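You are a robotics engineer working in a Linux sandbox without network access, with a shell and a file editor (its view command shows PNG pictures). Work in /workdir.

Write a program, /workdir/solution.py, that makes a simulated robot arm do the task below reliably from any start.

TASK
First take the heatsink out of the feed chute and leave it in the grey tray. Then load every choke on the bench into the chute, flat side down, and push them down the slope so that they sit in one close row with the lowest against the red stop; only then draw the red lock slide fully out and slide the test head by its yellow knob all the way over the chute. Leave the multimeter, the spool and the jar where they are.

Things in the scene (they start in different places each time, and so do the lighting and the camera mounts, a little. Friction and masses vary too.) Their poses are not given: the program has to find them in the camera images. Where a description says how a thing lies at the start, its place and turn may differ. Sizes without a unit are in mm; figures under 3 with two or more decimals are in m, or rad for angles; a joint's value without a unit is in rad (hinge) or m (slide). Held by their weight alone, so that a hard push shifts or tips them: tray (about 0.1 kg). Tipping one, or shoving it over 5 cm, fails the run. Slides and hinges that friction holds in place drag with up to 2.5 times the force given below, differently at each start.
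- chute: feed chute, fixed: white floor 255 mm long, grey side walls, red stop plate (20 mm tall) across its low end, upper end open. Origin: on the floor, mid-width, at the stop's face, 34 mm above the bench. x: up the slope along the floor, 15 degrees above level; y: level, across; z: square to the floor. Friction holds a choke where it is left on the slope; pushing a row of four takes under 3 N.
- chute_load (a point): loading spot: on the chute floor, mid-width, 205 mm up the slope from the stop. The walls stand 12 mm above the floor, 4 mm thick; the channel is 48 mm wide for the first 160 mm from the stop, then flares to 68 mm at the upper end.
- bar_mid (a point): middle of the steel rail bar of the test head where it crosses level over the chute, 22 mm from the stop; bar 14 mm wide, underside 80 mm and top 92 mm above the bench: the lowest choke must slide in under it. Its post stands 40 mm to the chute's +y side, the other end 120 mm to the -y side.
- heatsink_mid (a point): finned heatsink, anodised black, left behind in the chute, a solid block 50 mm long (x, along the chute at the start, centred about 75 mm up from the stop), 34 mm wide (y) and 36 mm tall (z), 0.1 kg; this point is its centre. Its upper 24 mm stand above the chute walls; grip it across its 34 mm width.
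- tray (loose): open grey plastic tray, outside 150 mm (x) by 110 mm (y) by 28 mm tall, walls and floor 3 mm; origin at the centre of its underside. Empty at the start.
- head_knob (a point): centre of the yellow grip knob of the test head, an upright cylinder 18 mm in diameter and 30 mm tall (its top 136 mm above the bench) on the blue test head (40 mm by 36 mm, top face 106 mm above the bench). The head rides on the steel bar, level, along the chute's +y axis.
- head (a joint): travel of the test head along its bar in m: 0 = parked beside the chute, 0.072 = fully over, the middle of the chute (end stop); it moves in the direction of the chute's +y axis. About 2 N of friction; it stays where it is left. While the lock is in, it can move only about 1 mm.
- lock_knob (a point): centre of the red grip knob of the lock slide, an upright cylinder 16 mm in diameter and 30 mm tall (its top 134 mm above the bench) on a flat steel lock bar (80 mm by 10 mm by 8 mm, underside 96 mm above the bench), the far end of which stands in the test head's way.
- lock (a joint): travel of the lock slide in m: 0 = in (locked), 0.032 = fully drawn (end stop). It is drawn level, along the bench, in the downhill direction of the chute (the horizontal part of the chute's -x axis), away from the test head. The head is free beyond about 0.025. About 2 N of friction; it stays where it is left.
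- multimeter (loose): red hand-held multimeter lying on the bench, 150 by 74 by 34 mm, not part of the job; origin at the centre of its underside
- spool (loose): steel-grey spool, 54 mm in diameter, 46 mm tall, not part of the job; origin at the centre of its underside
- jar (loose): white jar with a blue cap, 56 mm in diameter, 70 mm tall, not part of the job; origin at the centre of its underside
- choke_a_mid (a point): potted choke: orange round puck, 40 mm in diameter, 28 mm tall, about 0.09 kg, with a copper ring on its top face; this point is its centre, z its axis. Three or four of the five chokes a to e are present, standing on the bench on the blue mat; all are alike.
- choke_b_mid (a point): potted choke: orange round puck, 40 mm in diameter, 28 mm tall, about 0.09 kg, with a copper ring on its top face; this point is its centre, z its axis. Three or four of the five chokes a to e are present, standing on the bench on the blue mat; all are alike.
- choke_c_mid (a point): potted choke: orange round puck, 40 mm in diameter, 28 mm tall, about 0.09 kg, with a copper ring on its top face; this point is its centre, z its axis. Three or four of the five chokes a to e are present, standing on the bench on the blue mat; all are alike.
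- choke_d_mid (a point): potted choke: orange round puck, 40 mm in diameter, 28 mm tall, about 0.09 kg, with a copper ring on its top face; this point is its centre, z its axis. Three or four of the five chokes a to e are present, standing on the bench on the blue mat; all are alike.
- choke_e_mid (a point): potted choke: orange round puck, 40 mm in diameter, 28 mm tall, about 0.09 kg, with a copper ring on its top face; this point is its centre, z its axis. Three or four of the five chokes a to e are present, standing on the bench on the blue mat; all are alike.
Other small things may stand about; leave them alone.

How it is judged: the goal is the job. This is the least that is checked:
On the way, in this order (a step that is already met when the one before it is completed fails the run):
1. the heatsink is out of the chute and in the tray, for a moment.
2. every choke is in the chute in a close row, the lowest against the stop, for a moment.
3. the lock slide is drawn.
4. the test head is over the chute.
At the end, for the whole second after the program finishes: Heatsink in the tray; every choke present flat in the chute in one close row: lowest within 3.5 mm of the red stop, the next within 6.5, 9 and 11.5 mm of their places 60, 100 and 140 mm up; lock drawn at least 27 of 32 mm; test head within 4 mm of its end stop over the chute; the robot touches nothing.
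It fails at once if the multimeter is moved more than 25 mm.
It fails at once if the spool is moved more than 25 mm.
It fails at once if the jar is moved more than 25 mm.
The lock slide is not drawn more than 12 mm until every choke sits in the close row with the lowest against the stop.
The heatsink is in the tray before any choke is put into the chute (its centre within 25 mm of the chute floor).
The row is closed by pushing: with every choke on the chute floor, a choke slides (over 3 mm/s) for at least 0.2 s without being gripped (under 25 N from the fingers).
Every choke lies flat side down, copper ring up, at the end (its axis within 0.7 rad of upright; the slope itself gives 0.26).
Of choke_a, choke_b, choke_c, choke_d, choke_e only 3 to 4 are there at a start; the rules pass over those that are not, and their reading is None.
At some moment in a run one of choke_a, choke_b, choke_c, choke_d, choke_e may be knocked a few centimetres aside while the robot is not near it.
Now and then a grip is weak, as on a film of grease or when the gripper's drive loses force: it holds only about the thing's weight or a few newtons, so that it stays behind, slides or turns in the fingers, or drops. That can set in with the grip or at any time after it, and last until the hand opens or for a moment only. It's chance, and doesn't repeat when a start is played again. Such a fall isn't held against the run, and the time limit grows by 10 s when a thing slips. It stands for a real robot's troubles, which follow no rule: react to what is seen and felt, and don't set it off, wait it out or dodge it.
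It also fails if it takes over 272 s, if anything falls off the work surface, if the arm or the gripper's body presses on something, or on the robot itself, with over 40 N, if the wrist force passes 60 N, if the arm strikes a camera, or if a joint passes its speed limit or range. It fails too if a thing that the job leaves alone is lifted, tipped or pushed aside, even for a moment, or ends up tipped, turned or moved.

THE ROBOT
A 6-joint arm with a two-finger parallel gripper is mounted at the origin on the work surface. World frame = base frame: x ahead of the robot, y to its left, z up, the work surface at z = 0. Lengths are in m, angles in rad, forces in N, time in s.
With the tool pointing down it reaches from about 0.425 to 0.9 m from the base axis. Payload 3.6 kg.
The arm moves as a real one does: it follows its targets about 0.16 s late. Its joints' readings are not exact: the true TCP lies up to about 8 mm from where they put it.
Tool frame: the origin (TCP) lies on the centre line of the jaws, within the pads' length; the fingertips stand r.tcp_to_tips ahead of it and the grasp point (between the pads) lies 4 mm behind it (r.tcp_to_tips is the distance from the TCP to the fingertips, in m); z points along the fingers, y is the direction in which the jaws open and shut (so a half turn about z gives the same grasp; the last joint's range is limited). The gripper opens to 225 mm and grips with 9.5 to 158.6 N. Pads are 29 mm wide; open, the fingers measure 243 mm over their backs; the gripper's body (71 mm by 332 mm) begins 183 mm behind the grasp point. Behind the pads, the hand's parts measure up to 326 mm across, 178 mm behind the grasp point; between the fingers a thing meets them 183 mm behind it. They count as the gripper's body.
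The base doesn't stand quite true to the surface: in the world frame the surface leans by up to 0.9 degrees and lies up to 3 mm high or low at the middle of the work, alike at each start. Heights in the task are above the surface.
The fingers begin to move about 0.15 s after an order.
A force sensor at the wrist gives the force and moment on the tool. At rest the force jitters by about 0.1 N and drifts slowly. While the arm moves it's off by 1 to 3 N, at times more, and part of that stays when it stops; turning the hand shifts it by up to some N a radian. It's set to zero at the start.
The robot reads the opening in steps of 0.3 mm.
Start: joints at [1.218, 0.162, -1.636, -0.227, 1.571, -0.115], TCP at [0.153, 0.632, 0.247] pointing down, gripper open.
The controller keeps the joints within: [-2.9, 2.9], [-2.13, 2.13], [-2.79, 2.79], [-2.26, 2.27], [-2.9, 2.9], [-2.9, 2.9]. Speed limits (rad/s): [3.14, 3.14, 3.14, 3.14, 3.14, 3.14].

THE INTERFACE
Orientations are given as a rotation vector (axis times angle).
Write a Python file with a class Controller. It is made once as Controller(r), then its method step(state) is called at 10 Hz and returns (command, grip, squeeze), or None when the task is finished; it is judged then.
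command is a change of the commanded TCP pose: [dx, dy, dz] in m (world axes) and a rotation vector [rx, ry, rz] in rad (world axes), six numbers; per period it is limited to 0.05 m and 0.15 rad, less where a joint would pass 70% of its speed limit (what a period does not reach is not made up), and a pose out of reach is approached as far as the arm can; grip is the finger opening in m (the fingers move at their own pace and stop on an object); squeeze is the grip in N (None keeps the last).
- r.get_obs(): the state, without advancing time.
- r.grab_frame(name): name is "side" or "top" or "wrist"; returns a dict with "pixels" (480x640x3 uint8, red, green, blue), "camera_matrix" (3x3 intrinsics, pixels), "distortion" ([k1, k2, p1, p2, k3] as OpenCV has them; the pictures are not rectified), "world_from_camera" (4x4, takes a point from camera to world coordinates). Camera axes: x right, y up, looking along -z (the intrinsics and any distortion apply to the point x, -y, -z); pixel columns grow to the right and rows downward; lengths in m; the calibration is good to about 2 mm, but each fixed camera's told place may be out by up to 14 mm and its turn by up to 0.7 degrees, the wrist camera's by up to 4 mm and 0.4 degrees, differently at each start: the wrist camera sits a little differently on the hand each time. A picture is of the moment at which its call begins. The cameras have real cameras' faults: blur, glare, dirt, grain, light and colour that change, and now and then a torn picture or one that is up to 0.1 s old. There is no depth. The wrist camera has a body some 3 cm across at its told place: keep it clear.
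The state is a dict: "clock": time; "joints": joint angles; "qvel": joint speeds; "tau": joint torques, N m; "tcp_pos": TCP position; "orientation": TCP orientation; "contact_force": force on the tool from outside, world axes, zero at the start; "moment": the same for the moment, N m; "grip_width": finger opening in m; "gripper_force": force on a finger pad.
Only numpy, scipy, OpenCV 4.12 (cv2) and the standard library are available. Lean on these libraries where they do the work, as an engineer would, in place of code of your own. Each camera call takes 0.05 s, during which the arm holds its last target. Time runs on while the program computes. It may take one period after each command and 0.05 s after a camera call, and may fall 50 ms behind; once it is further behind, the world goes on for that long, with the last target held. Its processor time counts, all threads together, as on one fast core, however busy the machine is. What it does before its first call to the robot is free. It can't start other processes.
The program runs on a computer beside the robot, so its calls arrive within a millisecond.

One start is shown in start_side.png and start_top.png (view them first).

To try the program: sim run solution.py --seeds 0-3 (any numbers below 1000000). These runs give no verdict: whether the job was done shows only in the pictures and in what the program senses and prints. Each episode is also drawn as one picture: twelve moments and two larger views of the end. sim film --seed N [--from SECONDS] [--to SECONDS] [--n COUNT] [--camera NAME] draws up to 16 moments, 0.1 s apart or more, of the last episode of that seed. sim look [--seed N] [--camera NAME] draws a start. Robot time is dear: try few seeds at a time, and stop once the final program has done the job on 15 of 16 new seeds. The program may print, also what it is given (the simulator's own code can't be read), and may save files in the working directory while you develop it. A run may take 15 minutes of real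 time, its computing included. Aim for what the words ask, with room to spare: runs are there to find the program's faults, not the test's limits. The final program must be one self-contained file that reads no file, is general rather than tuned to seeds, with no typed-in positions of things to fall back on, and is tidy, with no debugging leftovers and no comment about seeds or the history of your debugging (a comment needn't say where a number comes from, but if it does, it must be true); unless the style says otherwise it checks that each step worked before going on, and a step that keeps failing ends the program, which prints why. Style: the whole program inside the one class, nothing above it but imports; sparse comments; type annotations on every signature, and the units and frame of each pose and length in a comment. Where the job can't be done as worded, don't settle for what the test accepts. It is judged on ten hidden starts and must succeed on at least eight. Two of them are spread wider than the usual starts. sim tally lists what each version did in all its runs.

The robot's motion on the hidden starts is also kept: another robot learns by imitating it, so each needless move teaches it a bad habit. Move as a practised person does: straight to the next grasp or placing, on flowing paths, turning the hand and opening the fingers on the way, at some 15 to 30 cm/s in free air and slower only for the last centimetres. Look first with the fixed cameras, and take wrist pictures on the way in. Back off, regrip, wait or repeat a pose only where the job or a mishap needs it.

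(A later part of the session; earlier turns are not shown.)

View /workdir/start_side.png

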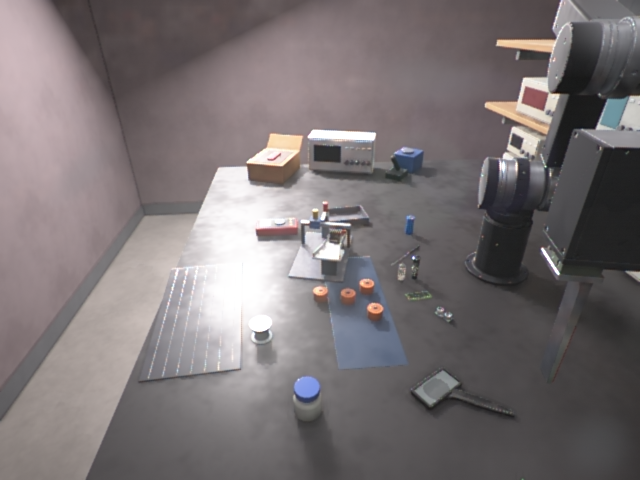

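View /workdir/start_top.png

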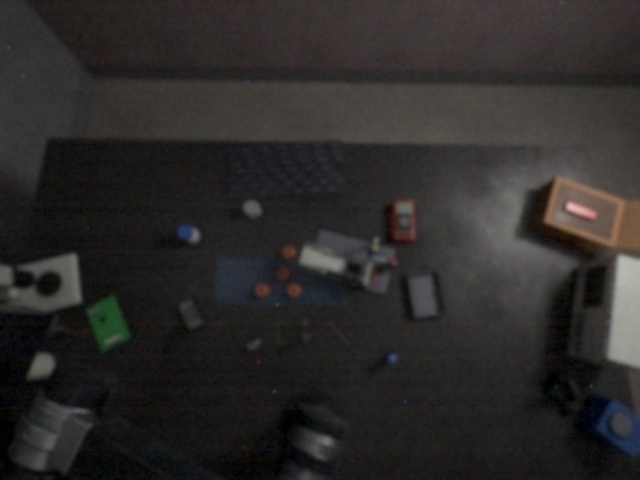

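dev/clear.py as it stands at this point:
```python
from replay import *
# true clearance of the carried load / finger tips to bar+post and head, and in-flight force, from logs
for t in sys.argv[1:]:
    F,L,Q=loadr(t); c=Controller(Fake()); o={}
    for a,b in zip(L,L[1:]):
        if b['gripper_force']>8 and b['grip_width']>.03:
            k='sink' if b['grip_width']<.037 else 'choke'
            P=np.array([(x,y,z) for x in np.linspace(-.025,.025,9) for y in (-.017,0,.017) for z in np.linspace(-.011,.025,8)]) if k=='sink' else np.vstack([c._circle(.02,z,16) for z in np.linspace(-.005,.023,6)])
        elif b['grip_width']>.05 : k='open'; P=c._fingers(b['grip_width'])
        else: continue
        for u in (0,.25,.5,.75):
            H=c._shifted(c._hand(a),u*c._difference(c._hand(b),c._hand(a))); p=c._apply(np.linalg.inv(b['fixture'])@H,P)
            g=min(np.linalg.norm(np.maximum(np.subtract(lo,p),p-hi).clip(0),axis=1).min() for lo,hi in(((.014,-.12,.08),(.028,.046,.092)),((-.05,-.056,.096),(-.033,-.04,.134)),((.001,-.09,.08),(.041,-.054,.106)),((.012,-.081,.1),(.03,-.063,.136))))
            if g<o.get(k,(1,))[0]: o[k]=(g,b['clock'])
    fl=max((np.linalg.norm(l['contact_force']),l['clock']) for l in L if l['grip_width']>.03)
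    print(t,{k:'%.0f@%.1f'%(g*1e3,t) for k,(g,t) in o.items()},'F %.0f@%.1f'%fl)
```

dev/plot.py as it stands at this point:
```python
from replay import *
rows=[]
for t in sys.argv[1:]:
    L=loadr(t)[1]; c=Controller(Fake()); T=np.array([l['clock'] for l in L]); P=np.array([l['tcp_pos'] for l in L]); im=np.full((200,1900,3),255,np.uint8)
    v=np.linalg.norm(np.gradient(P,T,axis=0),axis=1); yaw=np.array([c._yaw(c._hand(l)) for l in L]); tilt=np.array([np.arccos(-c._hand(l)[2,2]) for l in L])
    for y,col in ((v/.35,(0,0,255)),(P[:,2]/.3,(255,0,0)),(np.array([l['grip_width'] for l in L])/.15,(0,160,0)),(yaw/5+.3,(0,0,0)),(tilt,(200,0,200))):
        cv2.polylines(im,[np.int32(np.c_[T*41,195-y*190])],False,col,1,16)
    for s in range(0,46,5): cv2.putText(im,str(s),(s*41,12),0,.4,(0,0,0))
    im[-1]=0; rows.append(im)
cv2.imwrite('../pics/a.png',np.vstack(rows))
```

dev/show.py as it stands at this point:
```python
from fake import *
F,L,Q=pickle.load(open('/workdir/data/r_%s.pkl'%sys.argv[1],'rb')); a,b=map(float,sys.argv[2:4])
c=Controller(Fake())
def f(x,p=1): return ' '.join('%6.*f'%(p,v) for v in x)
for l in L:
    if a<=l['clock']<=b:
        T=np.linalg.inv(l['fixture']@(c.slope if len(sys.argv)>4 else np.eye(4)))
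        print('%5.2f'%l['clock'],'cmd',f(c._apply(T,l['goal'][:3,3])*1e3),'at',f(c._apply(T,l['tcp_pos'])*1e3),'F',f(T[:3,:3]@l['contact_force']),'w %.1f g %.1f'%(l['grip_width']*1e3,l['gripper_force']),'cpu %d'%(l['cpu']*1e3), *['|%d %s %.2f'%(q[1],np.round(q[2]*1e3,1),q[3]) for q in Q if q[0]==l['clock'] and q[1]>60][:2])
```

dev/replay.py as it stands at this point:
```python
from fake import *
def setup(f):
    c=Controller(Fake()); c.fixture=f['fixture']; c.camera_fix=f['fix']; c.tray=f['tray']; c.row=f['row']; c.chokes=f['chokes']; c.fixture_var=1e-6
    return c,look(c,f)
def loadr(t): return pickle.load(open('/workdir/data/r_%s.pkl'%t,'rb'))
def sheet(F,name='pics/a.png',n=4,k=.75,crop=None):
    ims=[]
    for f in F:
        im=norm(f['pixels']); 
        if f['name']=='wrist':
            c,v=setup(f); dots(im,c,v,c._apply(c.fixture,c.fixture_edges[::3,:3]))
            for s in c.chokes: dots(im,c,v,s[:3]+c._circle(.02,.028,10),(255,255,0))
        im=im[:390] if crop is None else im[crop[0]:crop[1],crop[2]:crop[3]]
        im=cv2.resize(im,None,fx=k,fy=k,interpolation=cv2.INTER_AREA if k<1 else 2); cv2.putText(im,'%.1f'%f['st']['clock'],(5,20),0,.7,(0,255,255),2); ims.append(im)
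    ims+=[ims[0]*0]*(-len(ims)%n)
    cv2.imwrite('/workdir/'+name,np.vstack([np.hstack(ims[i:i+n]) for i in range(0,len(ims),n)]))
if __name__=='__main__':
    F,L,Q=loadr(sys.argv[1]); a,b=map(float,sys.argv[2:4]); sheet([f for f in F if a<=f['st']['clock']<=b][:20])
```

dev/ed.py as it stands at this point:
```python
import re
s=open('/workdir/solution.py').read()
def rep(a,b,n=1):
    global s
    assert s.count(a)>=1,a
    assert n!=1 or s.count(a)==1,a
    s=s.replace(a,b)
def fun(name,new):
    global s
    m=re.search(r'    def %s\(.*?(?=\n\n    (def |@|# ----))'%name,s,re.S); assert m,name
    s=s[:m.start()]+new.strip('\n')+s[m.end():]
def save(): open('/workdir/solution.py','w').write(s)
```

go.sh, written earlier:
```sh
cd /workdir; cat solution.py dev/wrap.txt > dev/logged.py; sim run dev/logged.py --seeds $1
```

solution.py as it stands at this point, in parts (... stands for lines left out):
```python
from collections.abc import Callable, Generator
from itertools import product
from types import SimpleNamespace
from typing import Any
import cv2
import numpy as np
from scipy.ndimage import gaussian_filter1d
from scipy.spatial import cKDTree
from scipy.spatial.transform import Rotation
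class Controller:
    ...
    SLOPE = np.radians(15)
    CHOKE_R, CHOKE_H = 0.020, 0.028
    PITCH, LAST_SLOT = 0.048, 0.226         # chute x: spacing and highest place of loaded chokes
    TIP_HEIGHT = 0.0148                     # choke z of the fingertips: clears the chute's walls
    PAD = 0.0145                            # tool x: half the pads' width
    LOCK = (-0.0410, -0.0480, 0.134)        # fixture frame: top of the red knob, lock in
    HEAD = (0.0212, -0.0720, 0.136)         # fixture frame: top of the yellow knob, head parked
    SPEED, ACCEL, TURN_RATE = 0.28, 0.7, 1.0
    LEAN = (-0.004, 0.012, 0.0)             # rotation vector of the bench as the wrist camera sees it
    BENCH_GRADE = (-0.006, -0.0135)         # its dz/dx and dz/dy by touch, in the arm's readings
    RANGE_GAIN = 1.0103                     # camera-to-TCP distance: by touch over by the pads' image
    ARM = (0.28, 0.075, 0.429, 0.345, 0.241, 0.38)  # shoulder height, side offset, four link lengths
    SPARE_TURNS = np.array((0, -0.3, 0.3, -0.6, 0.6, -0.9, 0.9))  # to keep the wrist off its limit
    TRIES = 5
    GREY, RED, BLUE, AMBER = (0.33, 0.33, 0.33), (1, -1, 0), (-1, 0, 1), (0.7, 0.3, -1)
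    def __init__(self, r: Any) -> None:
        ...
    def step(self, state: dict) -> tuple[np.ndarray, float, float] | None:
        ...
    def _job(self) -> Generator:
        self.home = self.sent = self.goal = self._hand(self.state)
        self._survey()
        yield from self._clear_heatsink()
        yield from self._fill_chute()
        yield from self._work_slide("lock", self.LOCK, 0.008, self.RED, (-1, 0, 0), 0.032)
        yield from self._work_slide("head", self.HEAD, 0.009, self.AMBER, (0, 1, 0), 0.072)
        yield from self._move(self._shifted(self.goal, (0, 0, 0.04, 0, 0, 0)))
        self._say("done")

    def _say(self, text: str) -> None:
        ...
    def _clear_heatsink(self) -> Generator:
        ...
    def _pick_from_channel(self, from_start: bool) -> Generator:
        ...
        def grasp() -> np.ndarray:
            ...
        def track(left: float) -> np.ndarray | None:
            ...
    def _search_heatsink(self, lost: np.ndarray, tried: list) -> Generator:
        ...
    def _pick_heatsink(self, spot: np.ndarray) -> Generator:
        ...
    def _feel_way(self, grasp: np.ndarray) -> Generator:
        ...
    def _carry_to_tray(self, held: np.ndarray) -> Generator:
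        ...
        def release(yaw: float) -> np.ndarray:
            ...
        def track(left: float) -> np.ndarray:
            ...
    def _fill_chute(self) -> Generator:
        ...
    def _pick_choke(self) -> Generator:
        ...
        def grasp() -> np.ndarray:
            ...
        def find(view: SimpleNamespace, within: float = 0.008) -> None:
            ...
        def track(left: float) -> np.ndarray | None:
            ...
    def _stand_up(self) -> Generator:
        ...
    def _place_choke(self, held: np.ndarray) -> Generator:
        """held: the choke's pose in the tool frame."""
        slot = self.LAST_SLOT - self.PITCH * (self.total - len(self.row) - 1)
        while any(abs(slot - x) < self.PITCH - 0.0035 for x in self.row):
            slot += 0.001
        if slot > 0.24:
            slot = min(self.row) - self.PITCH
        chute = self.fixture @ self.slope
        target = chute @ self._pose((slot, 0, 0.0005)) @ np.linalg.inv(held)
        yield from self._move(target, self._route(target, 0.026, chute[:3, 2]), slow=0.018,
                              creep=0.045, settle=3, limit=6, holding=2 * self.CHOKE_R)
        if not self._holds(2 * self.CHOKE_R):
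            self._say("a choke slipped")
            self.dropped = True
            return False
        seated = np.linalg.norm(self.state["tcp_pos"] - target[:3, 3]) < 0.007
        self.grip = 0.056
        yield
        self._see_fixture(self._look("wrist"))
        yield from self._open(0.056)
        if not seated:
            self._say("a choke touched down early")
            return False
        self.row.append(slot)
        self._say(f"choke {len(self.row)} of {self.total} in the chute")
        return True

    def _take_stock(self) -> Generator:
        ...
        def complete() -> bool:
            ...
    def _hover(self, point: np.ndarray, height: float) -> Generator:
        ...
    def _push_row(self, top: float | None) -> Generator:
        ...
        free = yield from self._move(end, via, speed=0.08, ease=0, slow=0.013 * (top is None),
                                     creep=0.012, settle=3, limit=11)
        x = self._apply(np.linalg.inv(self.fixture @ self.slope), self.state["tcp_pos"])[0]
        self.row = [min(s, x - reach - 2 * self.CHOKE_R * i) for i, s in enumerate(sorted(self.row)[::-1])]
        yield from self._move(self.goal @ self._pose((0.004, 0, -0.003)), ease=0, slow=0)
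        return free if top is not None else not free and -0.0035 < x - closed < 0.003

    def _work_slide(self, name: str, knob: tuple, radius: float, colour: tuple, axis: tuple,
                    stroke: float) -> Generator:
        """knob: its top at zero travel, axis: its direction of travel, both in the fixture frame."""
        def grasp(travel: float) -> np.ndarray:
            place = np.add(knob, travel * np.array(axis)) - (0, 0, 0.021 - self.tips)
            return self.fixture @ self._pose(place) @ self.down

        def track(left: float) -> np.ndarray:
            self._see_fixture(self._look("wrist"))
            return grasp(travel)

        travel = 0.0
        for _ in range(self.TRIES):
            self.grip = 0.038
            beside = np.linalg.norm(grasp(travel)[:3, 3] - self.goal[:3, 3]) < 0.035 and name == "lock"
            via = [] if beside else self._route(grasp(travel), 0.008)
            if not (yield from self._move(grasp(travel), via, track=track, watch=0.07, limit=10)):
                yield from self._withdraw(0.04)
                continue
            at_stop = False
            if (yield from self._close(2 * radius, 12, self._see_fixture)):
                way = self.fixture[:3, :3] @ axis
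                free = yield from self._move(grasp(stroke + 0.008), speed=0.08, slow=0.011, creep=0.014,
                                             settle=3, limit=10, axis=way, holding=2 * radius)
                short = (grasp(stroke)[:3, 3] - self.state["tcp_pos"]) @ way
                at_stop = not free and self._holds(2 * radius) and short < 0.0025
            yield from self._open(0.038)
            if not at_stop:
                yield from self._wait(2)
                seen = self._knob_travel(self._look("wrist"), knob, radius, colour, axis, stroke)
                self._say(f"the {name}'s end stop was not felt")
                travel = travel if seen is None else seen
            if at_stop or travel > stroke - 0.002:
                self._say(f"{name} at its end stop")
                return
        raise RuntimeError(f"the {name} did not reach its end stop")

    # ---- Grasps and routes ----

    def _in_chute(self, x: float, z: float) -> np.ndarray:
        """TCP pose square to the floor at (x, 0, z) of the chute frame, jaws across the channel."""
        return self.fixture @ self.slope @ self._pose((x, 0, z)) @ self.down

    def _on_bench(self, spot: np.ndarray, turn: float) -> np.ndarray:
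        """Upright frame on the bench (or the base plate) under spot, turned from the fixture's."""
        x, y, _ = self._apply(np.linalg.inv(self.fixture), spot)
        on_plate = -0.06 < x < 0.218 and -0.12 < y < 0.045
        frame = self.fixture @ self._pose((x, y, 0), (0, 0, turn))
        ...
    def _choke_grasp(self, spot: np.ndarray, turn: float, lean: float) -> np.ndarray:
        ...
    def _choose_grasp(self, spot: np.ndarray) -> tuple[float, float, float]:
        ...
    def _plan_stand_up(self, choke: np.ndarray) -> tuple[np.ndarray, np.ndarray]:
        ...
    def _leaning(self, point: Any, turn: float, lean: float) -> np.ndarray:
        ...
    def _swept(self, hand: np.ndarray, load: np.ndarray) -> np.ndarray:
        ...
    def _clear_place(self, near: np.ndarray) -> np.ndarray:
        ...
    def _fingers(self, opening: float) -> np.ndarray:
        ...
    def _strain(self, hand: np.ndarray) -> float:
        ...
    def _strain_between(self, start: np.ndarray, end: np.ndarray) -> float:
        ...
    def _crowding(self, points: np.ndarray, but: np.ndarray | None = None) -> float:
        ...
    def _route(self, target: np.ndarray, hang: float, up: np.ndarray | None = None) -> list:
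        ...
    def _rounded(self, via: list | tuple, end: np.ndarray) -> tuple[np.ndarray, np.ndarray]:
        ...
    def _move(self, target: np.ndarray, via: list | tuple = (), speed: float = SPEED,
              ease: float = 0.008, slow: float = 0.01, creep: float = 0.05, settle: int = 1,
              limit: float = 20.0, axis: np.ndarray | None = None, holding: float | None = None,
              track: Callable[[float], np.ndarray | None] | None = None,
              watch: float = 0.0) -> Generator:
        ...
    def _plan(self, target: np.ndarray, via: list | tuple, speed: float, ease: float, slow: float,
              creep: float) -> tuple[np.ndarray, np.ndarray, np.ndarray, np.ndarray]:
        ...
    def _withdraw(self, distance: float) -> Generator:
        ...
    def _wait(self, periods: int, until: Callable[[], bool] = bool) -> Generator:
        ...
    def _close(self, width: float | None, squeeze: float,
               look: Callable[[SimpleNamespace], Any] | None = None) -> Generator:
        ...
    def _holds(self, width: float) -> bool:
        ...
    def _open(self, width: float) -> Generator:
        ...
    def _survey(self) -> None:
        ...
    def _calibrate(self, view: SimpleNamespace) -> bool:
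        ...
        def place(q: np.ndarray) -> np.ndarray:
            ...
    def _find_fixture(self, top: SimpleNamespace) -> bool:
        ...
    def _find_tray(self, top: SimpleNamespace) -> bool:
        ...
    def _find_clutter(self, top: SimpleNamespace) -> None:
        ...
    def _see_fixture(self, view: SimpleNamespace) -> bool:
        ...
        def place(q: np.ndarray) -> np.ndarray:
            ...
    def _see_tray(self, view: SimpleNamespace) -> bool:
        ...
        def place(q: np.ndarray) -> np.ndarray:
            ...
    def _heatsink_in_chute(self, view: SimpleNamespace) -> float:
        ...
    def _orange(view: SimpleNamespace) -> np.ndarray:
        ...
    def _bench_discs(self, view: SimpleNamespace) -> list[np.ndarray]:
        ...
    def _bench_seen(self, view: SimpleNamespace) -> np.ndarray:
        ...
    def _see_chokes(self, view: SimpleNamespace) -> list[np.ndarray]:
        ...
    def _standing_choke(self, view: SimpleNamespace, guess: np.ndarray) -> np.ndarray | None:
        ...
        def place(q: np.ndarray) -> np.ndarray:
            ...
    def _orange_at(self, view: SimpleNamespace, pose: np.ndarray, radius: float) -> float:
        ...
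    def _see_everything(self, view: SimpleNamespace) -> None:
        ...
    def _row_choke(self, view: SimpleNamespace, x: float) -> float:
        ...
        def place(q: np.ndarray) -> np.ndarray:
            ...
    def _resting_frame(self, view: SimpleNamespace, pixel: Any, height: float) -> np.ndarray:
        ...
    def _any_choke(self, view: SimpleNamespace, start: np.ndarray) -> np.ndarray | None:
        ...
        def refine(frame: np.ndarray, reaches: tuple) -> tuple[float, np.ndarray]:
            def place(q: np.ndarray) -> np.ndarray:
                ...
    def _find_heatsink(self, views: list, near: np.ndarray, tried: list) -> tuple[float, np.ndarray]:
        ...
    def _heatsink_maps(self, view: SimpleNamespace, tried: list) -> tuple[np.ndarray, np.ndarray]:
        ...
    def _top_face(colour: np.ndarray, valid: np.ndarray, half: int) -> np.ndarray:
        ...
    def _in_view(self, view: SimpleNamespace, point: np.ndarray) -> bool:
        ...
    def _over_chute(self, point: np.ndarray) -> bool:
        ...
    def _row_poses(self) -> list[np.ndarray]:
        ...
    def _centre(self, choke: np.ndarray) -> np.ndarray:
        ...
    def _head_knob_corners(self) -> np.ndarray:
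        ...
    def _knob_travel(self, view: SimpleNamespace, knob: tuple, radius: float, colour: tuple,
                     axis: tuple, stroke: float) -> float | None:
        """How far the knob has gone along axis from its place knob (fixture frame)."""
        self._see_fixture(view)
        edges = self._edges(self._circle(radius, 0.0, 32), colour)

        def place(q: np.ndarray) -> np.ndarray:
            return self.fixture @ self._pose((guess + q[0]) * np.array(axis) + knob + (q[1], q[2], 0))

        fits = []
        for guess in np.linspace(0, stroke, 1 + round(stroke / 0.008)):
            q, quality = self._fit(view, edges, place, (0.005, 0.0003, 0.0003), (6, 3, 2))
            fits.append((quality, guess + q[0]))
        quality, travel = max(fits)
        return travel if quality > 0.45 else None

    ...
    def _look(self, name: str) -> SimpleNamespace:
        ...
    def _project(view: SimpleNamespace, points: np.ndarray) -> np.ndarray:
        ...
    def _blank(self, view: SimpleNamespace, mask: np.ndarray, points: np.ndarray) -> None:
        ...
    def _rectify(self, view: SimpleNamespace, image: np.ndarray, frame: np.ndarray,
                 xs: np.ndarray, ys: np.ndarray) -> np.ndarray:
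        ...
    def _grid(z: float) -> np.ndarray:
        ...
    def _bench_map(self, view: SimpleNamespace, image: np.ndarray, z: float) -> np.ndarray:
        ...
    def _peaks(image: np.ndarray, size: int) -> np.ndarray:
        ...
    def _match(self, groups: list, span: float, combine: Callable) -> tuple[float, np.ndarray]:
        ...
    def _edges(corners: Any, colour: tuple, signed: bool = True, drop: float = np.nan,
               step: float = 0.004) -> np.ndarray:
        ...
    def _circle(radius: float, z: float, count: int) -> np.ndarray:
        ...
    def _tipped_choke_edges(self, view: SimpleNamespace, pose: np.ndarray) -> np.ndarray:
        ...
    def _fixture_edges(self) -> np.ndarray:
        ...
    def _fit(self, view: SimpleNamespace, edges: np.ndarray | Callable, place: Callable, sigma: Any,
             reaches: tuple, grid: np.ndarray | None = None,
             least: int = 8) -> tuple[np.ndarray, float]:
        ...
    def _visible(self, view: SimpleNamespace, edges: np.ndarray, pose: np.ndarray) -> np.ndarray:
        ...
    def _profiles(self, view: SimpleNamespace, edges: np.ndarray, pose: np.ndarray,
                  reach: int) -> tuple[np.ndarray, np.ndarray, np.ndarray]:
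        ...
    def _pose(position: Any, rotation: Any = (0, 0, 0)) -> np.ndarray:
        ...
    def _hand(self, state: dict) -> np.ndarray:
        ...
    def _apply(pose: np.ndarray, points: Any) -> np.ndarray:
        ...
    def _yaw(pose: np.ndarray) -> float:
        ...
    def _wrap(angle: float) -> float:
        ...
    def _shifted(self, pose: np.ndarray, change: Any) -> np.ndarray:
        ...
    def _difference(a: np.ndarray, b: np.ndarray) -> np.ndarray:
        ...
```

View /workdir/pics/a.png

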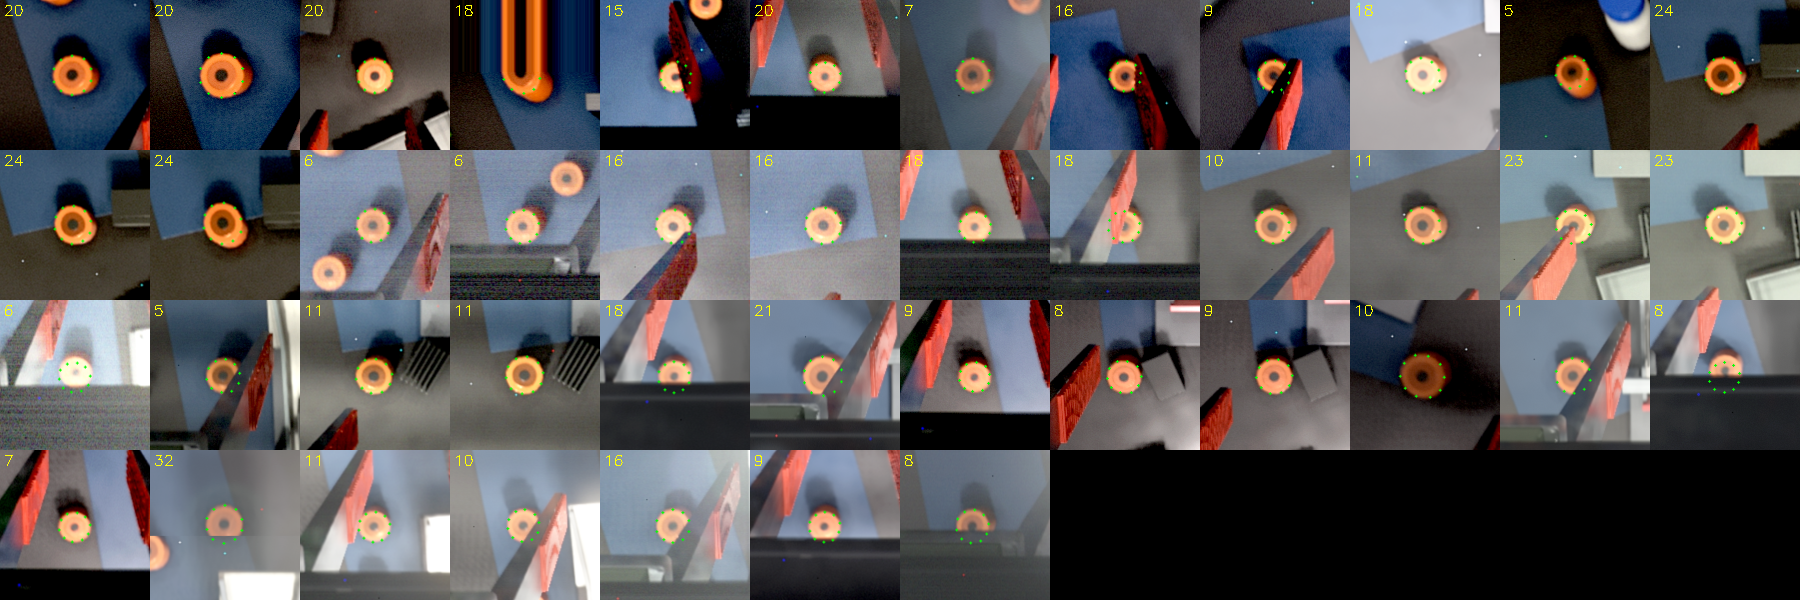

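```bash
cd /workdir; (bash dev/go.sh 305-305; bash dev/go.sh 308-312) | tee /tmp/o | grep -v "in the chute\|drawn"; cd dev; python3 clear.py $(awk '/ log /{print $2}' /tmp/o | uniq); python3 plot.py $(awk '/ log /{print $2}' /tmp/o | uniq)
```

View /workdir/pics/a.png

```text
seed 305: ran (42.76 s, 0.31 s of it while the program computed)
  peaks (forces smoothed over 0.04 s; joint_speed as a share of its limit): {'wrist_N': 25.07, 'joint_speed': 0.35}
  printed:
      0.0 s  found the chute, the tray and 4 chokes
      8.6 s  heatsink in the tray
     33.6 s  row closed at [172.1  -0.2  20.3]
     37.2 s  lock at its end stop at [-74.5 -48.7 118.3]
     40.8 s  head at its end stop at [ 21.8   0.4 121.9]
     41.5 s  done
    log 226250792
1 run
seed 308: ran (36.29 s, 0.49 s of it while the program computed)
  peaks (forces smoothed over 0.04 s; joint_speed as a share of its limit): {'wrist_N': 24.67, 'joint_speed': 0.35}
  printed:
      0.0 s  found the chute, the tray and 3 chokes
      7.9 s  heatsink in the tray
     17.3 s  a choke touched down early
       18.1 row [0.131 0.176] askew [] bench 1
     27.3 s  row closed at [132.   -1.   20.4]
     30.7 s  the lock's end stop was not felt at [-70.5 -48.1 121.8]
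    log 226302424
     30.7 s  lock at its end stop at [-70.5 -48.1 121.8]
     34.3 s  head at its end stop at [ 22.1   0.3 122.8]
     35.0 s  done
    log 226302424
seed 309: ran (45.24 s, 0.54 s of it while the program computed)
  peaks (forces smoothed over 0.04 s; joint_speed as a share of its limit): {'wrist_N': 25.68, 'joint_speed': 0.35}
  printed:
      0.0 s  found the chute, the tray and 4 chokes
      8.2 s  heatsink in the tray
     36.2 s  row closed at [172.2  -0.3  18.6]
     39.7 s  lock at its end stop at [-73.4 -48.6 120.9]
     43.2 s  head at its end stop at [ 22.2   0.8 122. ]
     43.9 s  done
    log 226302344
seed 310: ran (37.18 s, 0.28 s of it while the program computed)
  peaks (forces smoothed over 0.04 s; joint_speed as a share of its limit): {'wrist_N': 24.6, 'joint_speed': 0.36}
  printed:
      0.0 s  found the chute, the tray and 3 chokes
      8.5 s  heatsink in the tray
     28.0 s  row closed at [132.2  -0.5  20.3]
     31.6 s  lock at its end stop at [-76.  -48.8 118.6]
     35.2 s  head at its end stop at [ 21.5   0.4 122.2]
     35.9 s  done
    log 226302372
seed 311: ran (36.45 s, 0.3 s of it while the program computed)
  peaks (forces smoothed over 0.04 s; joint_speed as a share of its limit): {'wrist_N': 24.87, 'joint_speed': 0.36}
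  printed:
      0.0 s  found the chute, the tray and 3 chokes
      8.3 s  heatsink in the tray
     27.5 s  row closed at [132.2  -0.9  20.3]
     30.9 s  the lock's end stop was not felt at [-71.3 -48.2 122. ]
    log 226302273
     30.9 s  lock at its end stop at [-71.3 -48.2 122. ]
     34.5 s  head at its end stop at [ 21.4   0.7 122. ]
     35.1 s  done
    log 226302273
seed 312: ran (42.88 s, 0.28 s of it while the program computed)
  peaks (forces smoothed over 0.04 s; joint_speed as a share of its limit): {'wrist_N': 22.01, 'joint_speed': 0.35}
  printed:
      0.0 s  found the chute, the tray and 4 chokes
      8.1 s  heatsink in the tray
     33.8 s  row closed at [171.   -0.6  20.3]
     37.3 s  lock at its end stop at [-73.9 -48.  121.6]
     40.9 s  head at its end stop at [ 21.9   0.4 122.5]
     41.6 s  done
    log 226349955
5 run
226250792 {'open': '13@4.4', 'sink': '7@5.8', 'choke': '14@12.8'} F 25@24.7
226302424 {'open': '14@4.5', 'sink': '9@5.9', 'choke': '34@11.4'} F 22@17.1
226302344 {'open': '14@4.7', 'sink': '16@5.9', 'choke': '21@13.6'} F 10@14.0
226302372 {'open': '12@4.3', 'sink': '9@5.4', 'choke': '42@13.1'} F 10@5.1
226302273 {'open': '11@14.7', 'sink': '15@5.6', 'choke': '26@12.3'} F 13@11.2
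226349955 {'open': '13@5.1', 'sink': '10@6.4', 'choke': '19@12.3'} F 17@12.7
```

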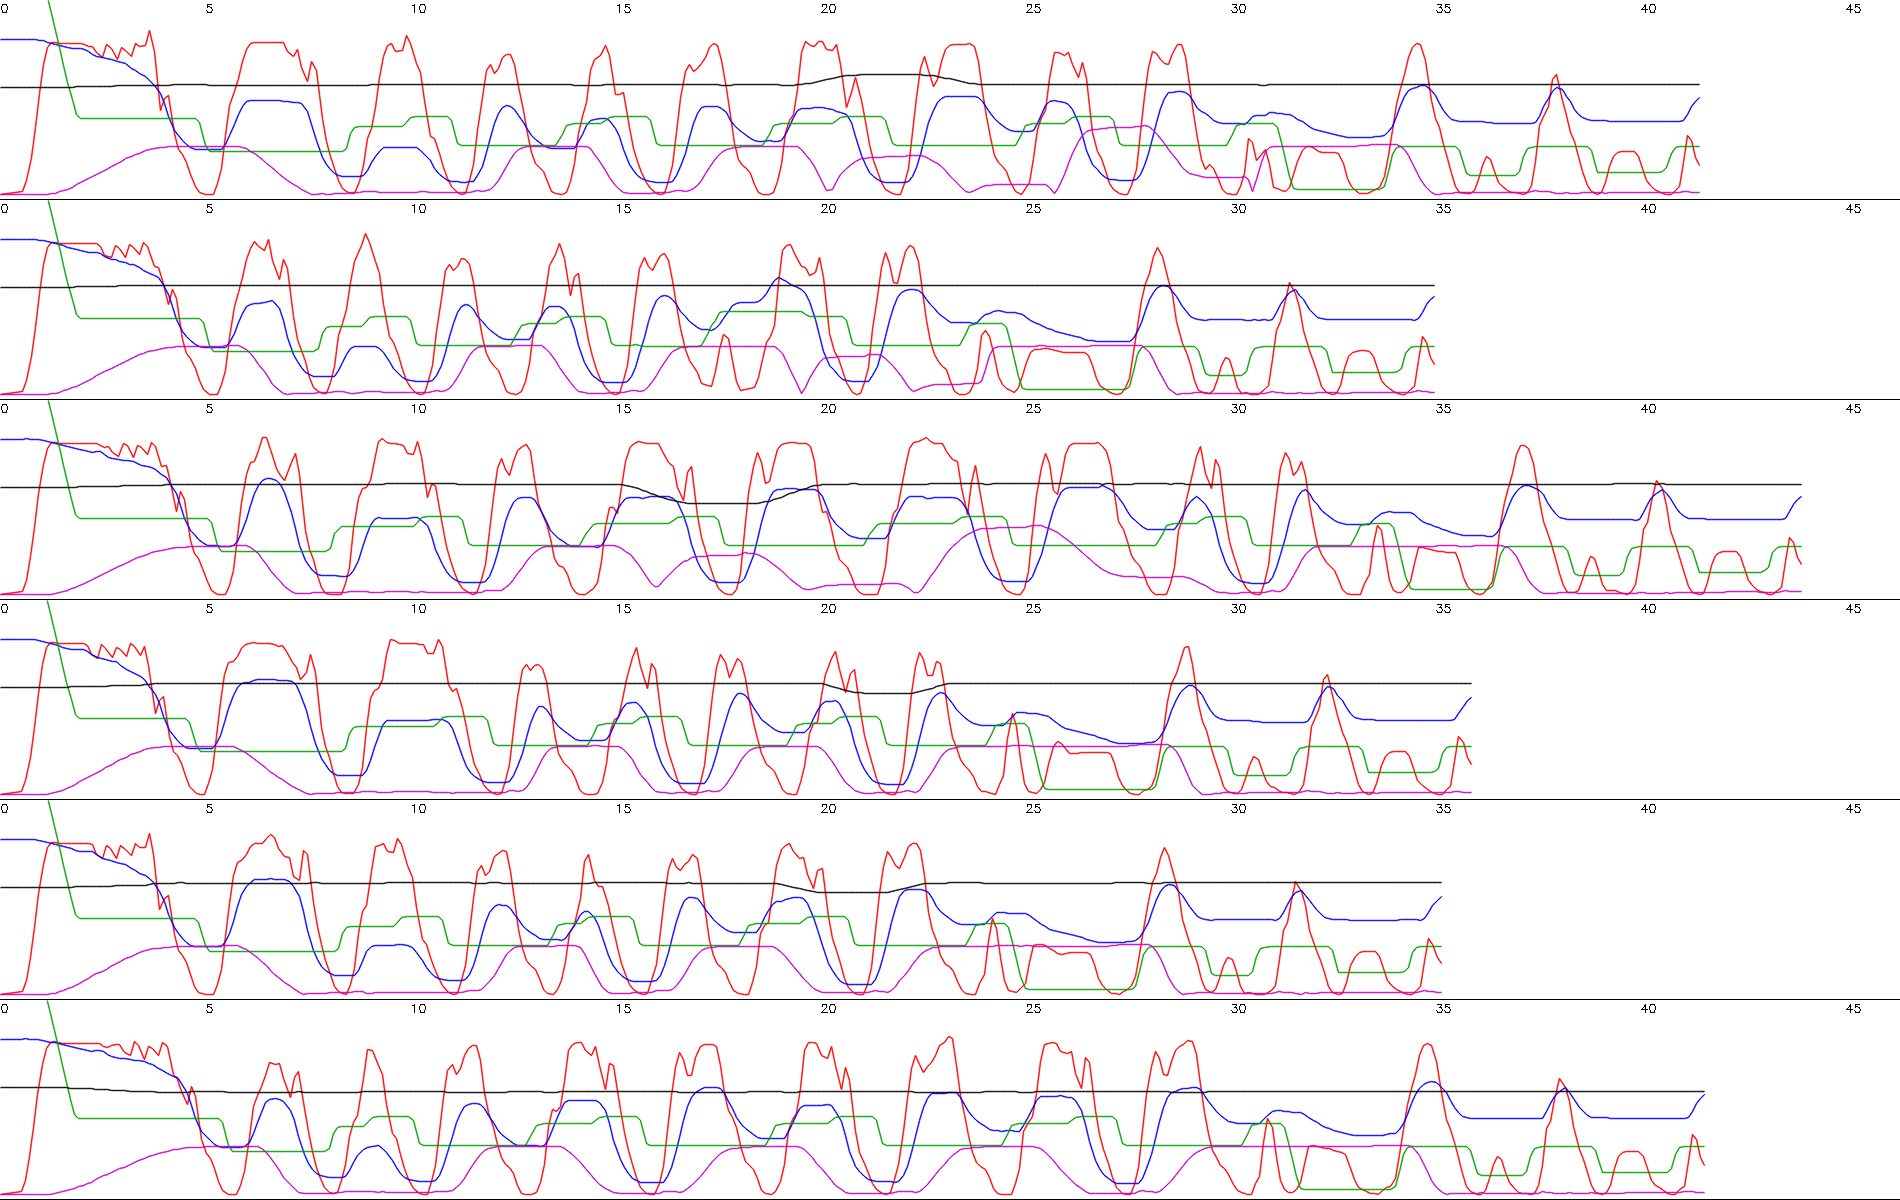

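```bash
cd /workdir/dev; python3 show.py 226302424 16.2 17.4 c | cut -c1-110;  python3 show.py 226302424 29 30.8 | cut -c1-110; python3 show.py 226302273 29.3 31 | cut -c1-110; python3 show.py 226250792 23.8 25 c | cut -c1-110; python3 - <<'EOF'
from replay import *
for p in sorted(glob.glob('../data/r_22[56]*.pkl')):
    F,L,Q=pickle.load(open(p,'rb')); o=[]
    for f in F:
        if f['name']=='wrist' and .03<f['st']['grip_width']<.0365 and f['st']['clock']>20:
            c,v=setup(f); c.levelled=True; o.append(c._knob_travel(v,c.LOCK,.008,c.RED,(-1,0,0),.032)); o.append(c._knob_travel(v,c.HEAD,.009,c.AMBER,(0,1,0),.072))
    print([None if x is None else round(x*1e3,1) for x in o])
EOF
```

```text
16.21 cmd  180.9   16.2   78.1 at  192.2   83.2   79.4 F   -0.6    0.1   -1.1 w 38.6 g 14.0 cpu 0
16.31 cmd  178.8    3.3   67.5 at  187.6   57.5   79.4 F   -0.8   -1.4    0.8 w 38.6 g 14.0 cpu 0
16.41 cmd  178.3   -0.0   52.5 at  183.4   34.5   75.8 F   -2.2   -2.1    1.2 w 38.6 g 14.0 cpu 0
16.51 cmd  178.3   -0.0   42.5 at  180.6   17.5   68.0 F   -1.3   -1.8    1.1 w 38.6 g 14.0 cpu 0
16.61 cmd  178.3   -0.0   37.7 at  179.5    7.8   57.2 F   -0.8   -0.5   -3.2 w 38.6 g 14.0 cpu 0
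16.71 cmd  178.3   -0.0   33.2 at  178.7    1.4   49.5 F   -0.9   -0.7   -1.1 w 38.6 g 14.0 cpu 0
16.81 cmd  178.3   -0.0   28.7 at  177.7    0.2   42.4 F   -1.2    0.5   -1.1 w 38.6 g 14.0 cpu 0
16.91 cmd  178.3   -0.0   24.3 at  177.7   -0.3   37.0 F   -0.4    0.2   -0.5 w 38.6 g 14.0 cpu 0
17.01 cmd  177.8   -0.4   32.1 at  177.8   -0.4   32.1 F   -6.1    7.0   15.0 w 38.6 g 14.1 cpu 0
17.11 cmd  178.0   -0.6   32.0 at  178.5   -0.8   28.9 F    0.8   12.9   17.7 w 39.2 g 14.0 cpu 15 |293 [-0.4 
17.26 cmd  178.0   -0.6   34.8 at  178.4   -0.1   28.4 F   -0.1   -0.0    0.7 w 47.5 g 0.0 cpu 1
17.36 cmd  178.0   -0.6   40.6 at  178.0    2.1   27.3 F   -0.2   -0.3   -0.7 w 54.9 g 0.0 cpu 0
29.04 cmd  -41.0  -48.0  121.0 at  -40.5  -49.2  127.5 F    0.0    0.7   -1.1 w 38.0 g 0.0 cpu 0
29.14 cmd  -41.0  -48.0  121.0 at  -40.6  -48.6  123.7 F    0.1   -0.1   -0.7 w 38.0 g 0.0 cpu 0
29.24 cmd  -41.6  -47.8  121.0 at  -41.3  -48.3  122.4 F   -0.5    0.2   -0.6 w 35.2 g 0.0 cpu 12 |293 [ 0.8  
29.39 cmd  -41.6  -47.8  121.0 at  -41.3  -48.2  121.9 F   -1.1   -1.7   -2.9 w 16.9 g 2.8 cpu 0
29.49 cmd  -44.5  -47.8  121.0 at  -41.3  -48.6  122.0 F    0.8   -8.1   -4.1 w 15.7 g 12.0 cpu 0
29.59 cmd  -50.2  -47.9  121.0 at  -41.4  -48.6  122.0 F    3.2   -8.3   -3.9 w 15.7 g 12.0 cpu 0
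29.69 cmd  -58.2  -47.9  121.0 at  -43.0  -48.6  122.0 F    4.9   -9.7   -3.4 w 15.7 g 12.0 cpu 0
29.79 cmd  -66.2  -47.9  121.0 at  -47.3  -48.5  122.1 F    4.7  -11.3   -4.6 w 15.7 g 12.0 cpu 0
29.89 cmd  -70.8  -48.0  121.0 at  -53.9  -48.6  122.0 F    4.5  -10.5    5.0 w 15.7 g 12.0 cpu 0
29.99 cmd  -72.2  -48.0  121.0 at  -61.2  -48.6  122.0 F    4.0  -13.1    9.1 w 15.7 g 12.0 cpu 0
30.09 cmd  -73.6  -48.0  121.0 at  -66.9  -48.5  122.0 F    3.5  -16.3   11.4 w 15.7 g 12.0 cpu 0
30.19 cmd  -69.5  -48.5  122.0 at  -69.5  -48.5  122.0 F   10.6  -17.1   13.2 w 15.7 g 12.0 cpu 0
30.29 cmd  -69.5  -48.5  122.0 at  -69.6  -48.6  122.0 F   11.6  -13.6   15.3 w 15.7 g 12.0 cpu 0
30.39 cmd  -69.5  -48.5  122.0 at  -70.1  -48.4  121.8 F    1.8   -0.3   -1.4 w 18.6 g 0.0 cpu 0
30.49 cmd  -69.5  -48.5  122.0 at  -70.3  -48.3  121.8 F   -0.1    0.8   -0.9 w 30.3 g 0.0 cpu 0
30.59 cmd  -69.5  -48.5  122.0 at  -70.3  -48.3  121.8 F    0.2    0.6   -1.1 w 36.9 g 0.0 cpu 0
30.69 cmd  -69.7  -48.3  124.7 at  -70.5  -48.1  121.8 F    0.0    0.3   -0.5 w 37.8 g 0.0 cpu 69 |293 [ 0.3  
29.30 cmd  -41.0  -48.0  121.0 at  -40.4  -48.6  123.8 F   -0.2    0.3   -0.6 w 38.0 g 0.0 cpu 0
29.40 cmd  -41.7  -47.3  121.0 at  -41.2  -47.8  122.4 F   -0.3    0.2   -0.4 w 35.2 g 0.0 cpu 10 |293 [ 1.   
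29.55 cmd  -44.5  -47.4  121.0 at  -41.3  -47.9  122.0 F   -0.2  -18.6   -8.3 w 16.9 g 10.8 cpu 0
29.65 cmd  -50.2  -47.5  121.0 at  -41.4  -48.6  122.3 F    4.4  -14.4   -7.2 w 15.7 g 12.0 cpu 0
29.75 cmd  -58.2  -47.6  121.0 at  -43.1  -48.6  122.3 F    5.4  -13.9   -5.8 w 15.7 g 12.0 cpu 0
29.85 cmd  -66.2  -47.7  121.0 at  -47.4  -48.6  122.2 F    5.3  -13.2   -2.8 w 15.7 g 12.0 cpu 0
29.95 cmd  -70.8  -47.8  121.0 at  -54.0  -48.7  122.3 F    5.0  -13.1   -0.4 w 15.7 g 12.0 cpu 0
30.05 cmd  -72.2  -47.8  121.0 at  -61.4  -48.7  122.3 F    3.6  -13.2   -0.0 w 15.7 g 12.0 cpu 0
30.15 cmd  -73.6  -47.9  121.0 at  -67.0  -48.7  122.4 F    3.9  -14.1    1.0 w 15.7 g 12.0 cpu 0
30.25 cmd  -75.0  -47.9  121.0 at  -70.0  -48.8  122.3 F    6.5  -13.5    6.8 w 15.7 g 12.0 cpu 0
30.35 cmd  -70.2  -48.9  122.2 at  -70.2  -48.9  122.2 F   14.7   -9.9    9.6 w 15.7 g 12.0 cpu 0
30.45 cmd  -70.2  -48.9  122.2 at  -70.6  -48.9  122.2 F   13.5   -9.8    7.4 w 15.7 g 12.0 cpu 0
30.55 cmd  -70.2  -48.9  122.2 at  -71.0  -48.7  122.0 F    1.3    0.0    0.1 w 18.6 g 0.0 cpu 0
30.65 cmd  -70.2  -48.9  122.2 at  -71.1  -48.6  122.0 F   -0.1    0.4   -0.3 w 30.3 g 0.0 cpu 0
30.75 cmd  -70.2  -48.9  122.2 at  -71.1  -48.6  122.0 F    0.2    0.4   -0.5 w 36.9 g 0.0 cpu 0
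30.85 cmd  -70.4  -48.4  124.9 at  -71.3  -48.2  122.0 F    0.2    0.3   -0.2 w 37.8 g 0.0 cpu 56 |293 [ 0.4  
31.00 cmd  -70.4  -48.4  130.6 at  -71.3  -48.2  122.0 F   -0.1    0.3   -0.1 w 38.0 g 0.0 cpu 0
23.86 cmd  175.4    1.1   65.0 at  184.2   45.3   80.7 F   -0.1   -1.9    1.2 w 39.2 g 14.0 cpu 0
23.96 cmd  175.1   -0.0   50.9 at  177.6   24.1   77.0 F   -0.9   -2.6    1.6 w 39.2 g 14.0 cpu 0
24.06 cmd  175.1   -0.0   43.4 at  173.3   11.0   67.8 F   -0.6   -3.2    0.5 w 39.2 g 14.0 cpu 0
24.16 cmd  175.1   -0.0   38.9 at  173.1    3.4   57.6 F   -0.2   -0.8   -3.0 w 39.2 g 14.0 cpu 0
24.26 cmd  175.1   -0.0   34.4 at  173.7   -1.2   50.4 F    0.2   -0.9   -1.5 w 39.2 g 14.0 cpu 0
24.36 cmd  175.1   -0.0   29.9 at  173.0   -1.9   43.9 F   -0.6   -0.2   -1.4 w 39.2 g 14.0 cpu 0
24.46 cmd  175.1   -0.0   26.4 at  173.5   -1.6   38.4 F   -0.1   -0.1   -0.7 w 39.2 g 14.0 cpu 0
24.56 cmd  175.1   -0.0   26.0 at  174.2   -1.1   33.4 F   -0.2   -0.4   -1.1 w 39.2 g 14.0 cpu 0
24.66 cmd  174.9   -1.0   29.8 at  174.9   -1.0   29.8 F   -1.3   12.5   22.1 w 39.2 g 14.1 cpu 0
24.76 cmd  175.2   -1.6   29.8 at  175.7   -1.7   28.8 F    0.6    9.5   14.9 w 39.2 g 14.0 cpu 10 |293 [-0.8 
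24.91 cmd  175.7   -1.6   32.4 at  175.8   -1.7   28.7 F    0.2   -0.6    0.8 w 47.8 g 0.0 cpu 66
[]
[np.float64(3.9), np.float64(-0.0), None, np.float64(-0.0)]
[np.float64(1.7), np.float64(0.3), None, np.float64(0.5)]
[np.float64(3.8), np.float64(0.3), None, np.float64(0.4)]
[np.float64(2.0), np.float64(0.1), None, np.float64(0.2)]
[np.float64(3.0), np.float64(-0.1), None, np.float64(-0.0)]
[]
[np.float64(1.2), np.float64(0.5), None, np.float64(0.8)]
[np.float64(2.9), np.float64(-0.1), None, np.float64(-0.1)]
[np.float64(2.6), np.float64(-0.0), None, np.float64(-0.0)]
[np.float64(1.4), np.float64(0.6), None, np.float64(0.9)]
[np.float64(2.2), np.float64(0.7), None, np.float64(0.5)]
[np.float64(0.1), np.float64(0.2), np.float64(8.8), np.float64(0.2)]
[np.float64(2.9), np.float64(0.9), np.float64(8.3), np.float64(0.7)]
[np.float64(2.7), np.float64(-0.3), np.float64(7.4), np.float64(0.0)]
[]
[np.float64(3.4), np.float64(0.3), None, np.float64(0.2)]
[np.float64(3.4), np.float64(-0.4), np.float64(9.3), np.float64(-0.1)]
[np.float64(3.6), np.float64(-0.1), np.float64(5.6), np.float64(-0.2)]
[np.float64(0.7), np.float64(0.1), None, np.float64(0.1)]
[np.float64(4.1), np.float64(-0.0), np.float64(7.7), np.float64(0.2)]
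[np.float64(0.9), np.float64(0.9), None, np.float64(0.7)]
```

```bash
cd /workdir/dev; python3 show.py 226302424 14.2 15.6 | cut -c1-110; python3 - <<'EOF'
from replay import *
c=Controller(Fake())
for p in sorted(glob.glob('../data/r_22[56]*.pkl'))[6:]:
    F,L,Q=pickle.load(open(p,'rb')); o=[]
    for i,(a,b) in enumerate(zip(L,L[1:])):
        if a['grip']==0 and b['grip']==.056:
            T=np.linalg.inv(b['fixture']@c.slope); z=[c._apply(T,l['tcp_pos'])[2] for l in L[i-6:i+3]]; f=[np.linalg.norm(l['contact_force']) for l in L[i-6:i+3]]
            k=next((j for j,x in enumerate(f) if x>5),None); zt=min(c._apply(T,l['goal'][:3,3])[2] for l in L[i-6:i+1])
            o.append('x%d w%.1f z%.1f/%.1f F%d'%(c._apply(T,b['tcp_pos'])[0]*1e3,a['grip_width']*1e3,min(z)*1e3,zt*1e3,max(f)))
    print(p[-13:-4],' | '.join(o))
EOF
```

```text
14.26 cmd  178.1  165.1   26.6 at  181.2  163.8   53.9 F    0.1    0.7   -0.3 w 62.1 g 0.0 cpu 0
14.36 cmd  178.0  165.0   21.8 at  181.0  163.2   42.1 F   -0.5   -0.2   -1.4 w 62.1 g 0.0 cpu 0
14.46 cmd  178.0  165.0   20.9 at  180.8  163.2   33.8 F    0.1    0.3   -0.6 w 62.1 g 0.0 cpu 0
14.56 cmd  178.0  165.0   20.9 at  180.5  163.0   28.1 F    0.3   -0.2   -0.5 w 62.1 g 0.0 cpu 0
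14.66 cmd  178.0  165.0   20.9 at  179.5  163.5   24.6 F   -0.1    0.2   -0.6 w 62.1 g 0.0 cpu 0
14.76 cmd  178.0  165.0   20.9 at  178.9  164.0   22.9 F   -0.2    0.2   -0.7 w 59.2 g 0.0 cpu 23
14.91 cmd  178.0  165.0   20.9 at  178.4  164.5   22.0 F    0.0    0.2   -0.3 w 40.9 g 0.0 cpu 0
15.01 cmd  178.0  165.0   23.6 at  178.4  164.4   21.9 F   -1.4    2.6    6.6 w 39.5 g 14.0 cpu 12
15.11 cmd  178.0  165.0   29.2 at  178.5  164.4   21.9 F   -1.7    2.4    7.0 w 39.5 g 14.0 cpu 0
15.21 cmd  178.0  165.0   40.1 at  178.3  165.0   22.0 F    0.6   -1.7    0.5 w 39.5 g 14.0 cpu 0
15.31 cmd  178.0  165.0   58.0 at  177.0  169.5   23.2 F   -0.7    1.8   -4.1 w 39.5 g 14.0 cpu 0
15.41 cmd  178.0  165.0   82.9 at  176.9  169.8   31.8 F   -0.4   -0.2   -2.5 w 39.5 g 14.0 cpu 0
15.51 cmd  177.9  164.6  110.9 at  176.9  169.4   46.5 F    0.3    0.0   -2.7 w 39.8 g 9.1 cpu 0
225564084 x130 w39.5 z24.3/23.3 F13
225658823 x82 w39.5 z24.8/23.3 F14 | x130 w39.5 z24.4/23.3 F8 | x178 w39.5 z24.1/23.3 F4 | x221 w39.2 z30.0/29.3 F3
225658828 x82 w39.5 z23.9/23.3 F2 | x129 w39.5 z24.5/23.3 F13 | x178 w39.5 z24.0/23.3 F3 | x220 w39.5 z28.5/27.8 F3
225658900 x130 w39.5 z24.4/23.3 F7 | x178 w39.5 z24.0/23.3 F2 | x222 w39.5 z26.7/26.0 F2
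225658951 x82 w39.5 z24.8/23.3 F15 | x130 w39.5 z24.3/23.3 F6 | x178 w39.5 z23.9/23.3 F2 | x225 w39.5 z23.9/23.3 F3
225715798 x82 w39.5 z24.8/23.3 F20 | x130 w39.5 z24.2/23.3 F9 | x178 w39.5 z23.9/23.3 F2 | x230 w39.5 z27.2/26.6 F2
225716807 x82 w39.5 z24.0/23.3 F3 | x130 w39.5 z24.3/23.3 F7 | x174 w39.5 z29.9/29.3 F2 | x223 w39.5 z26.7/26.0 F2
225720644 x130 w39.5 z24.6/23.3 F11 | x178 w39.5 z24.0/23.3 F2 | x225 w39.5 z23.9/23.3 F2
225732037 x130 w39.5 z24.5/23.3 F10 | x177 w39.5 z24.1/23.3 F5 | x225 w39.5 z24.0/23.3 F4
226160960 
226250792 x82 w39.5 z24.5/23.3 F11 | x130 w39.5 z24.2/23.3 F6 | x174 w39.2 z28.9/26.0 F25 | x220 w39.5 z28.6/27.8 F3
226302273 x130 w39.5 z24.6/23.3 F12 | x178 w39.5 z23.9/23.3 F3 | x225 w39.5 z23.9/23.3 F3
226302344 x82 w39.5 z24.6/23.3 F10 | x126 w39.5 z26.6/26.0 F3 | x172 w39.5 z28.4/27.8 F2 | x226 w39.5 z23.9/23.3 F2
226302372 x130 w39.5 z24.2/23.3 F8 | x177 w39.5 z24.0/23.3 F3 | x224 w39.5 z24.1/23.3 F3
226302424 x130 w39.5 z24.4/23.3 F14 | x177 w38.6 z28.9/24.3 F21 | x222 w39.5 z27.8/26.0 F13
226349955 x82 w39.5 z24.7/23.3 F17 | x130 w39.5 z24.5/23.3 F11 | x178 w39.5 z23.9/23.3 F1 | x225 w39.5 z24.0/23.3 F3
```

```bash
cd /workdir; cat > /tmp/e17.py <<'EOF'
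import sys; sys.path.insert(0,'/workdir/dev')
from ed import *
rep('self._pose((slot, 0, 0.0005))','self._pose((slot, 0, 0.001))')
fun('_work_slide','''
    def _work_slide(self, name: str, knob: tuple, radius: float, colour: tuple, axis: tuple,
                    stroke: float) -> Generator:
        """knob: its top at zero travel, axis: its direction of travel, both in the fixture frame."""
        slide = SimpleNamespace(travel=0.0)

        def grasp(travel: float) -> np.ndarray:
            place = np.add(knob, travel * np.array(axis)) - (0, 0, 0.021 - self.tips)
            return self.fixture @ self._pose(place) @ self.down

        def track(left: float) -> np.ndarray:
            self._see_fixture(self._look("wrist"))
            return grasp(aim)

        def measure(view: SimpleNamespace, guesses: Any = None) -> None:
            guesses = [aim + 0.001] if guesses is None else guesses
            seen = self._knob_travel(view, knob, radius, colour, axis, guesses)
            slide.travel = slide.travel if seen is None else seen

        for _ in range(self.TRIES):
            self.grip, aim = 0.038, slide.travel
            beside = np.linalg.norm(grasp(aim)[:3, 3] - self.goal[:3, 3]) < 0.035 and name == "lock"
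            via = [] if beside else self._route(grasp(aim), 0.008)
            if not (yield from self._move(grasp(aim), via, track=track, watch=0.07, limit=10)):
                yield from self._withdraw(0.04)
                continue
            at_stop = False
            if (yield from self._close(2 * radius, 12, measure)):
                way, end = self.fixture[:3, :3] @ axis, stroke - np.clip(slide.travel - aim, -0.002, 0.004)
                free = yield from self._move(grasp(end + 0.009), speed=0.08, slow=0.012, creep=0.014,
                                             settle=3, limit=10, axis=way, holding=2 * radius)
                short = (grasp(end)[:3, 3] - self.state["tcp_pos"]) @ way
                at_stop = not free and self._holds(2 * radius) and short < 0.0025
            yield from self._open(0.038)
            if not at_stop:
                self._say(f"the {name}'s end stop was not felt")
                yield from self._wait(2)
                measure(self._look("wrist"), np.arange(0, stroke + 0.001, 0.008))
            if at_stop or slide.travel > stroke - 0.002:
                self._say(f"{name} at its end stop")
                return
        raise RuntimeError(f"the {name} did not reach its end stop")
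''')
rep('axis: tuple, stroke: float) -> float | None:','axis: tuple, guesses: Any) -> float | None:')
rep('its place knob (fixture frame)."""','its place knob (fixture frame), near a guess."""')
rep('for guess in np.linspace(0, stroke, 1 + round(stroke / 0.008)):','for guess in guesses:')
save()
EOF
python3 /tmp/e17.py; awk 'length>108' solution.py
cat > dev/weak.txt <<'EOF'

B2=Controller
class Controller(B2):
    seen=set(); force=0; cur=None
    def _work_slide(s,name,*a):
        s.cur=name; return (yield from B2._work_slide(s,name,*a))
    def step(s,st):
        o=B2.step(s,st); p=s._apply(np.linalg.inv(s.fixture),st['tcp_pos'])
        if o and s.cur and s.cur not in s.seen and st['gripper_force']>5 and st['grip_width']>.012 and (p[0]<-.046 if s.cur=='lock' else p[1]>-.06): s.seen.add(s.cur); s.force=2+int(st['clock']*10)%4; print('let go',s.force)
        if s.force and o is not None: s.force-=1; return o[0],.021,o[2]
        return o
EOF
cat solution.py dev/wrap.txt dev/weak.txt > dev/weak.py; sim run dev/weak.py --seeds 313-314 | grep -v "in the chute\|drawn"
```

```text
seed 313: ran (44.31 s, 0.31 s of it while the program computed)
  peaks (forces smoothed over 0.04 s; joint_speed as a share of its limit): {'wrist_N': 28.18, 'joint_speed': 0.32}
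  printed:
      0.0 s  found the chute, the tray and 3 chokes
      5.8 s  the heatsink slipped at [ 67.   3. 101.] g [0, 0, 0, 0, 0, 0, 0, 16, 16, 6, 5, 5]
     10.5 s  heatsink in the tray
     32.8 s  row closed at [132.   -0.3  18.5]
    let go 2
     35.9 s  the lock's end stop was not felt at [-68.1 -46.6 119.9]
    log 226454403
     38.7 s  the lock's end stop was not felt at [-77.5 -47.4 122.5]
    log 226454403
     38.9 s  lock at its end stop at [-80.1 -47.8 122.1]
    let go 2
     42.3 s  head at its end stop at [ 23.3   0.  122.3]
     43.0 s  done
    log 226454403
seed 314: ran (45.36 s, 0.31 s of it while the program computed)
  peaks (forces smoothed over 0.04 s; joint_speed as a share of its limit): {'wrist_N': 29.62, 'joint_speed': 0.37}
  printed:
      0.0 s  found the chute, the tray and 4 chokes
      7.8 s  heatsink in the tray
     34.3 s  row closed at [172.   -0.7  20.5]
    let go 5
     37.6 s  the lock's end stop was not felt at [-71.2 -48.5 121.6]
    log 226454459
     40.0 s  lock at its end stop at [-74.  -47.1 120.7]
    let go 4
     43.4 s  head at its end stop at [ 21.5   0.3 123.1]
     44.1 s  done
    log 226454459
2 run
```

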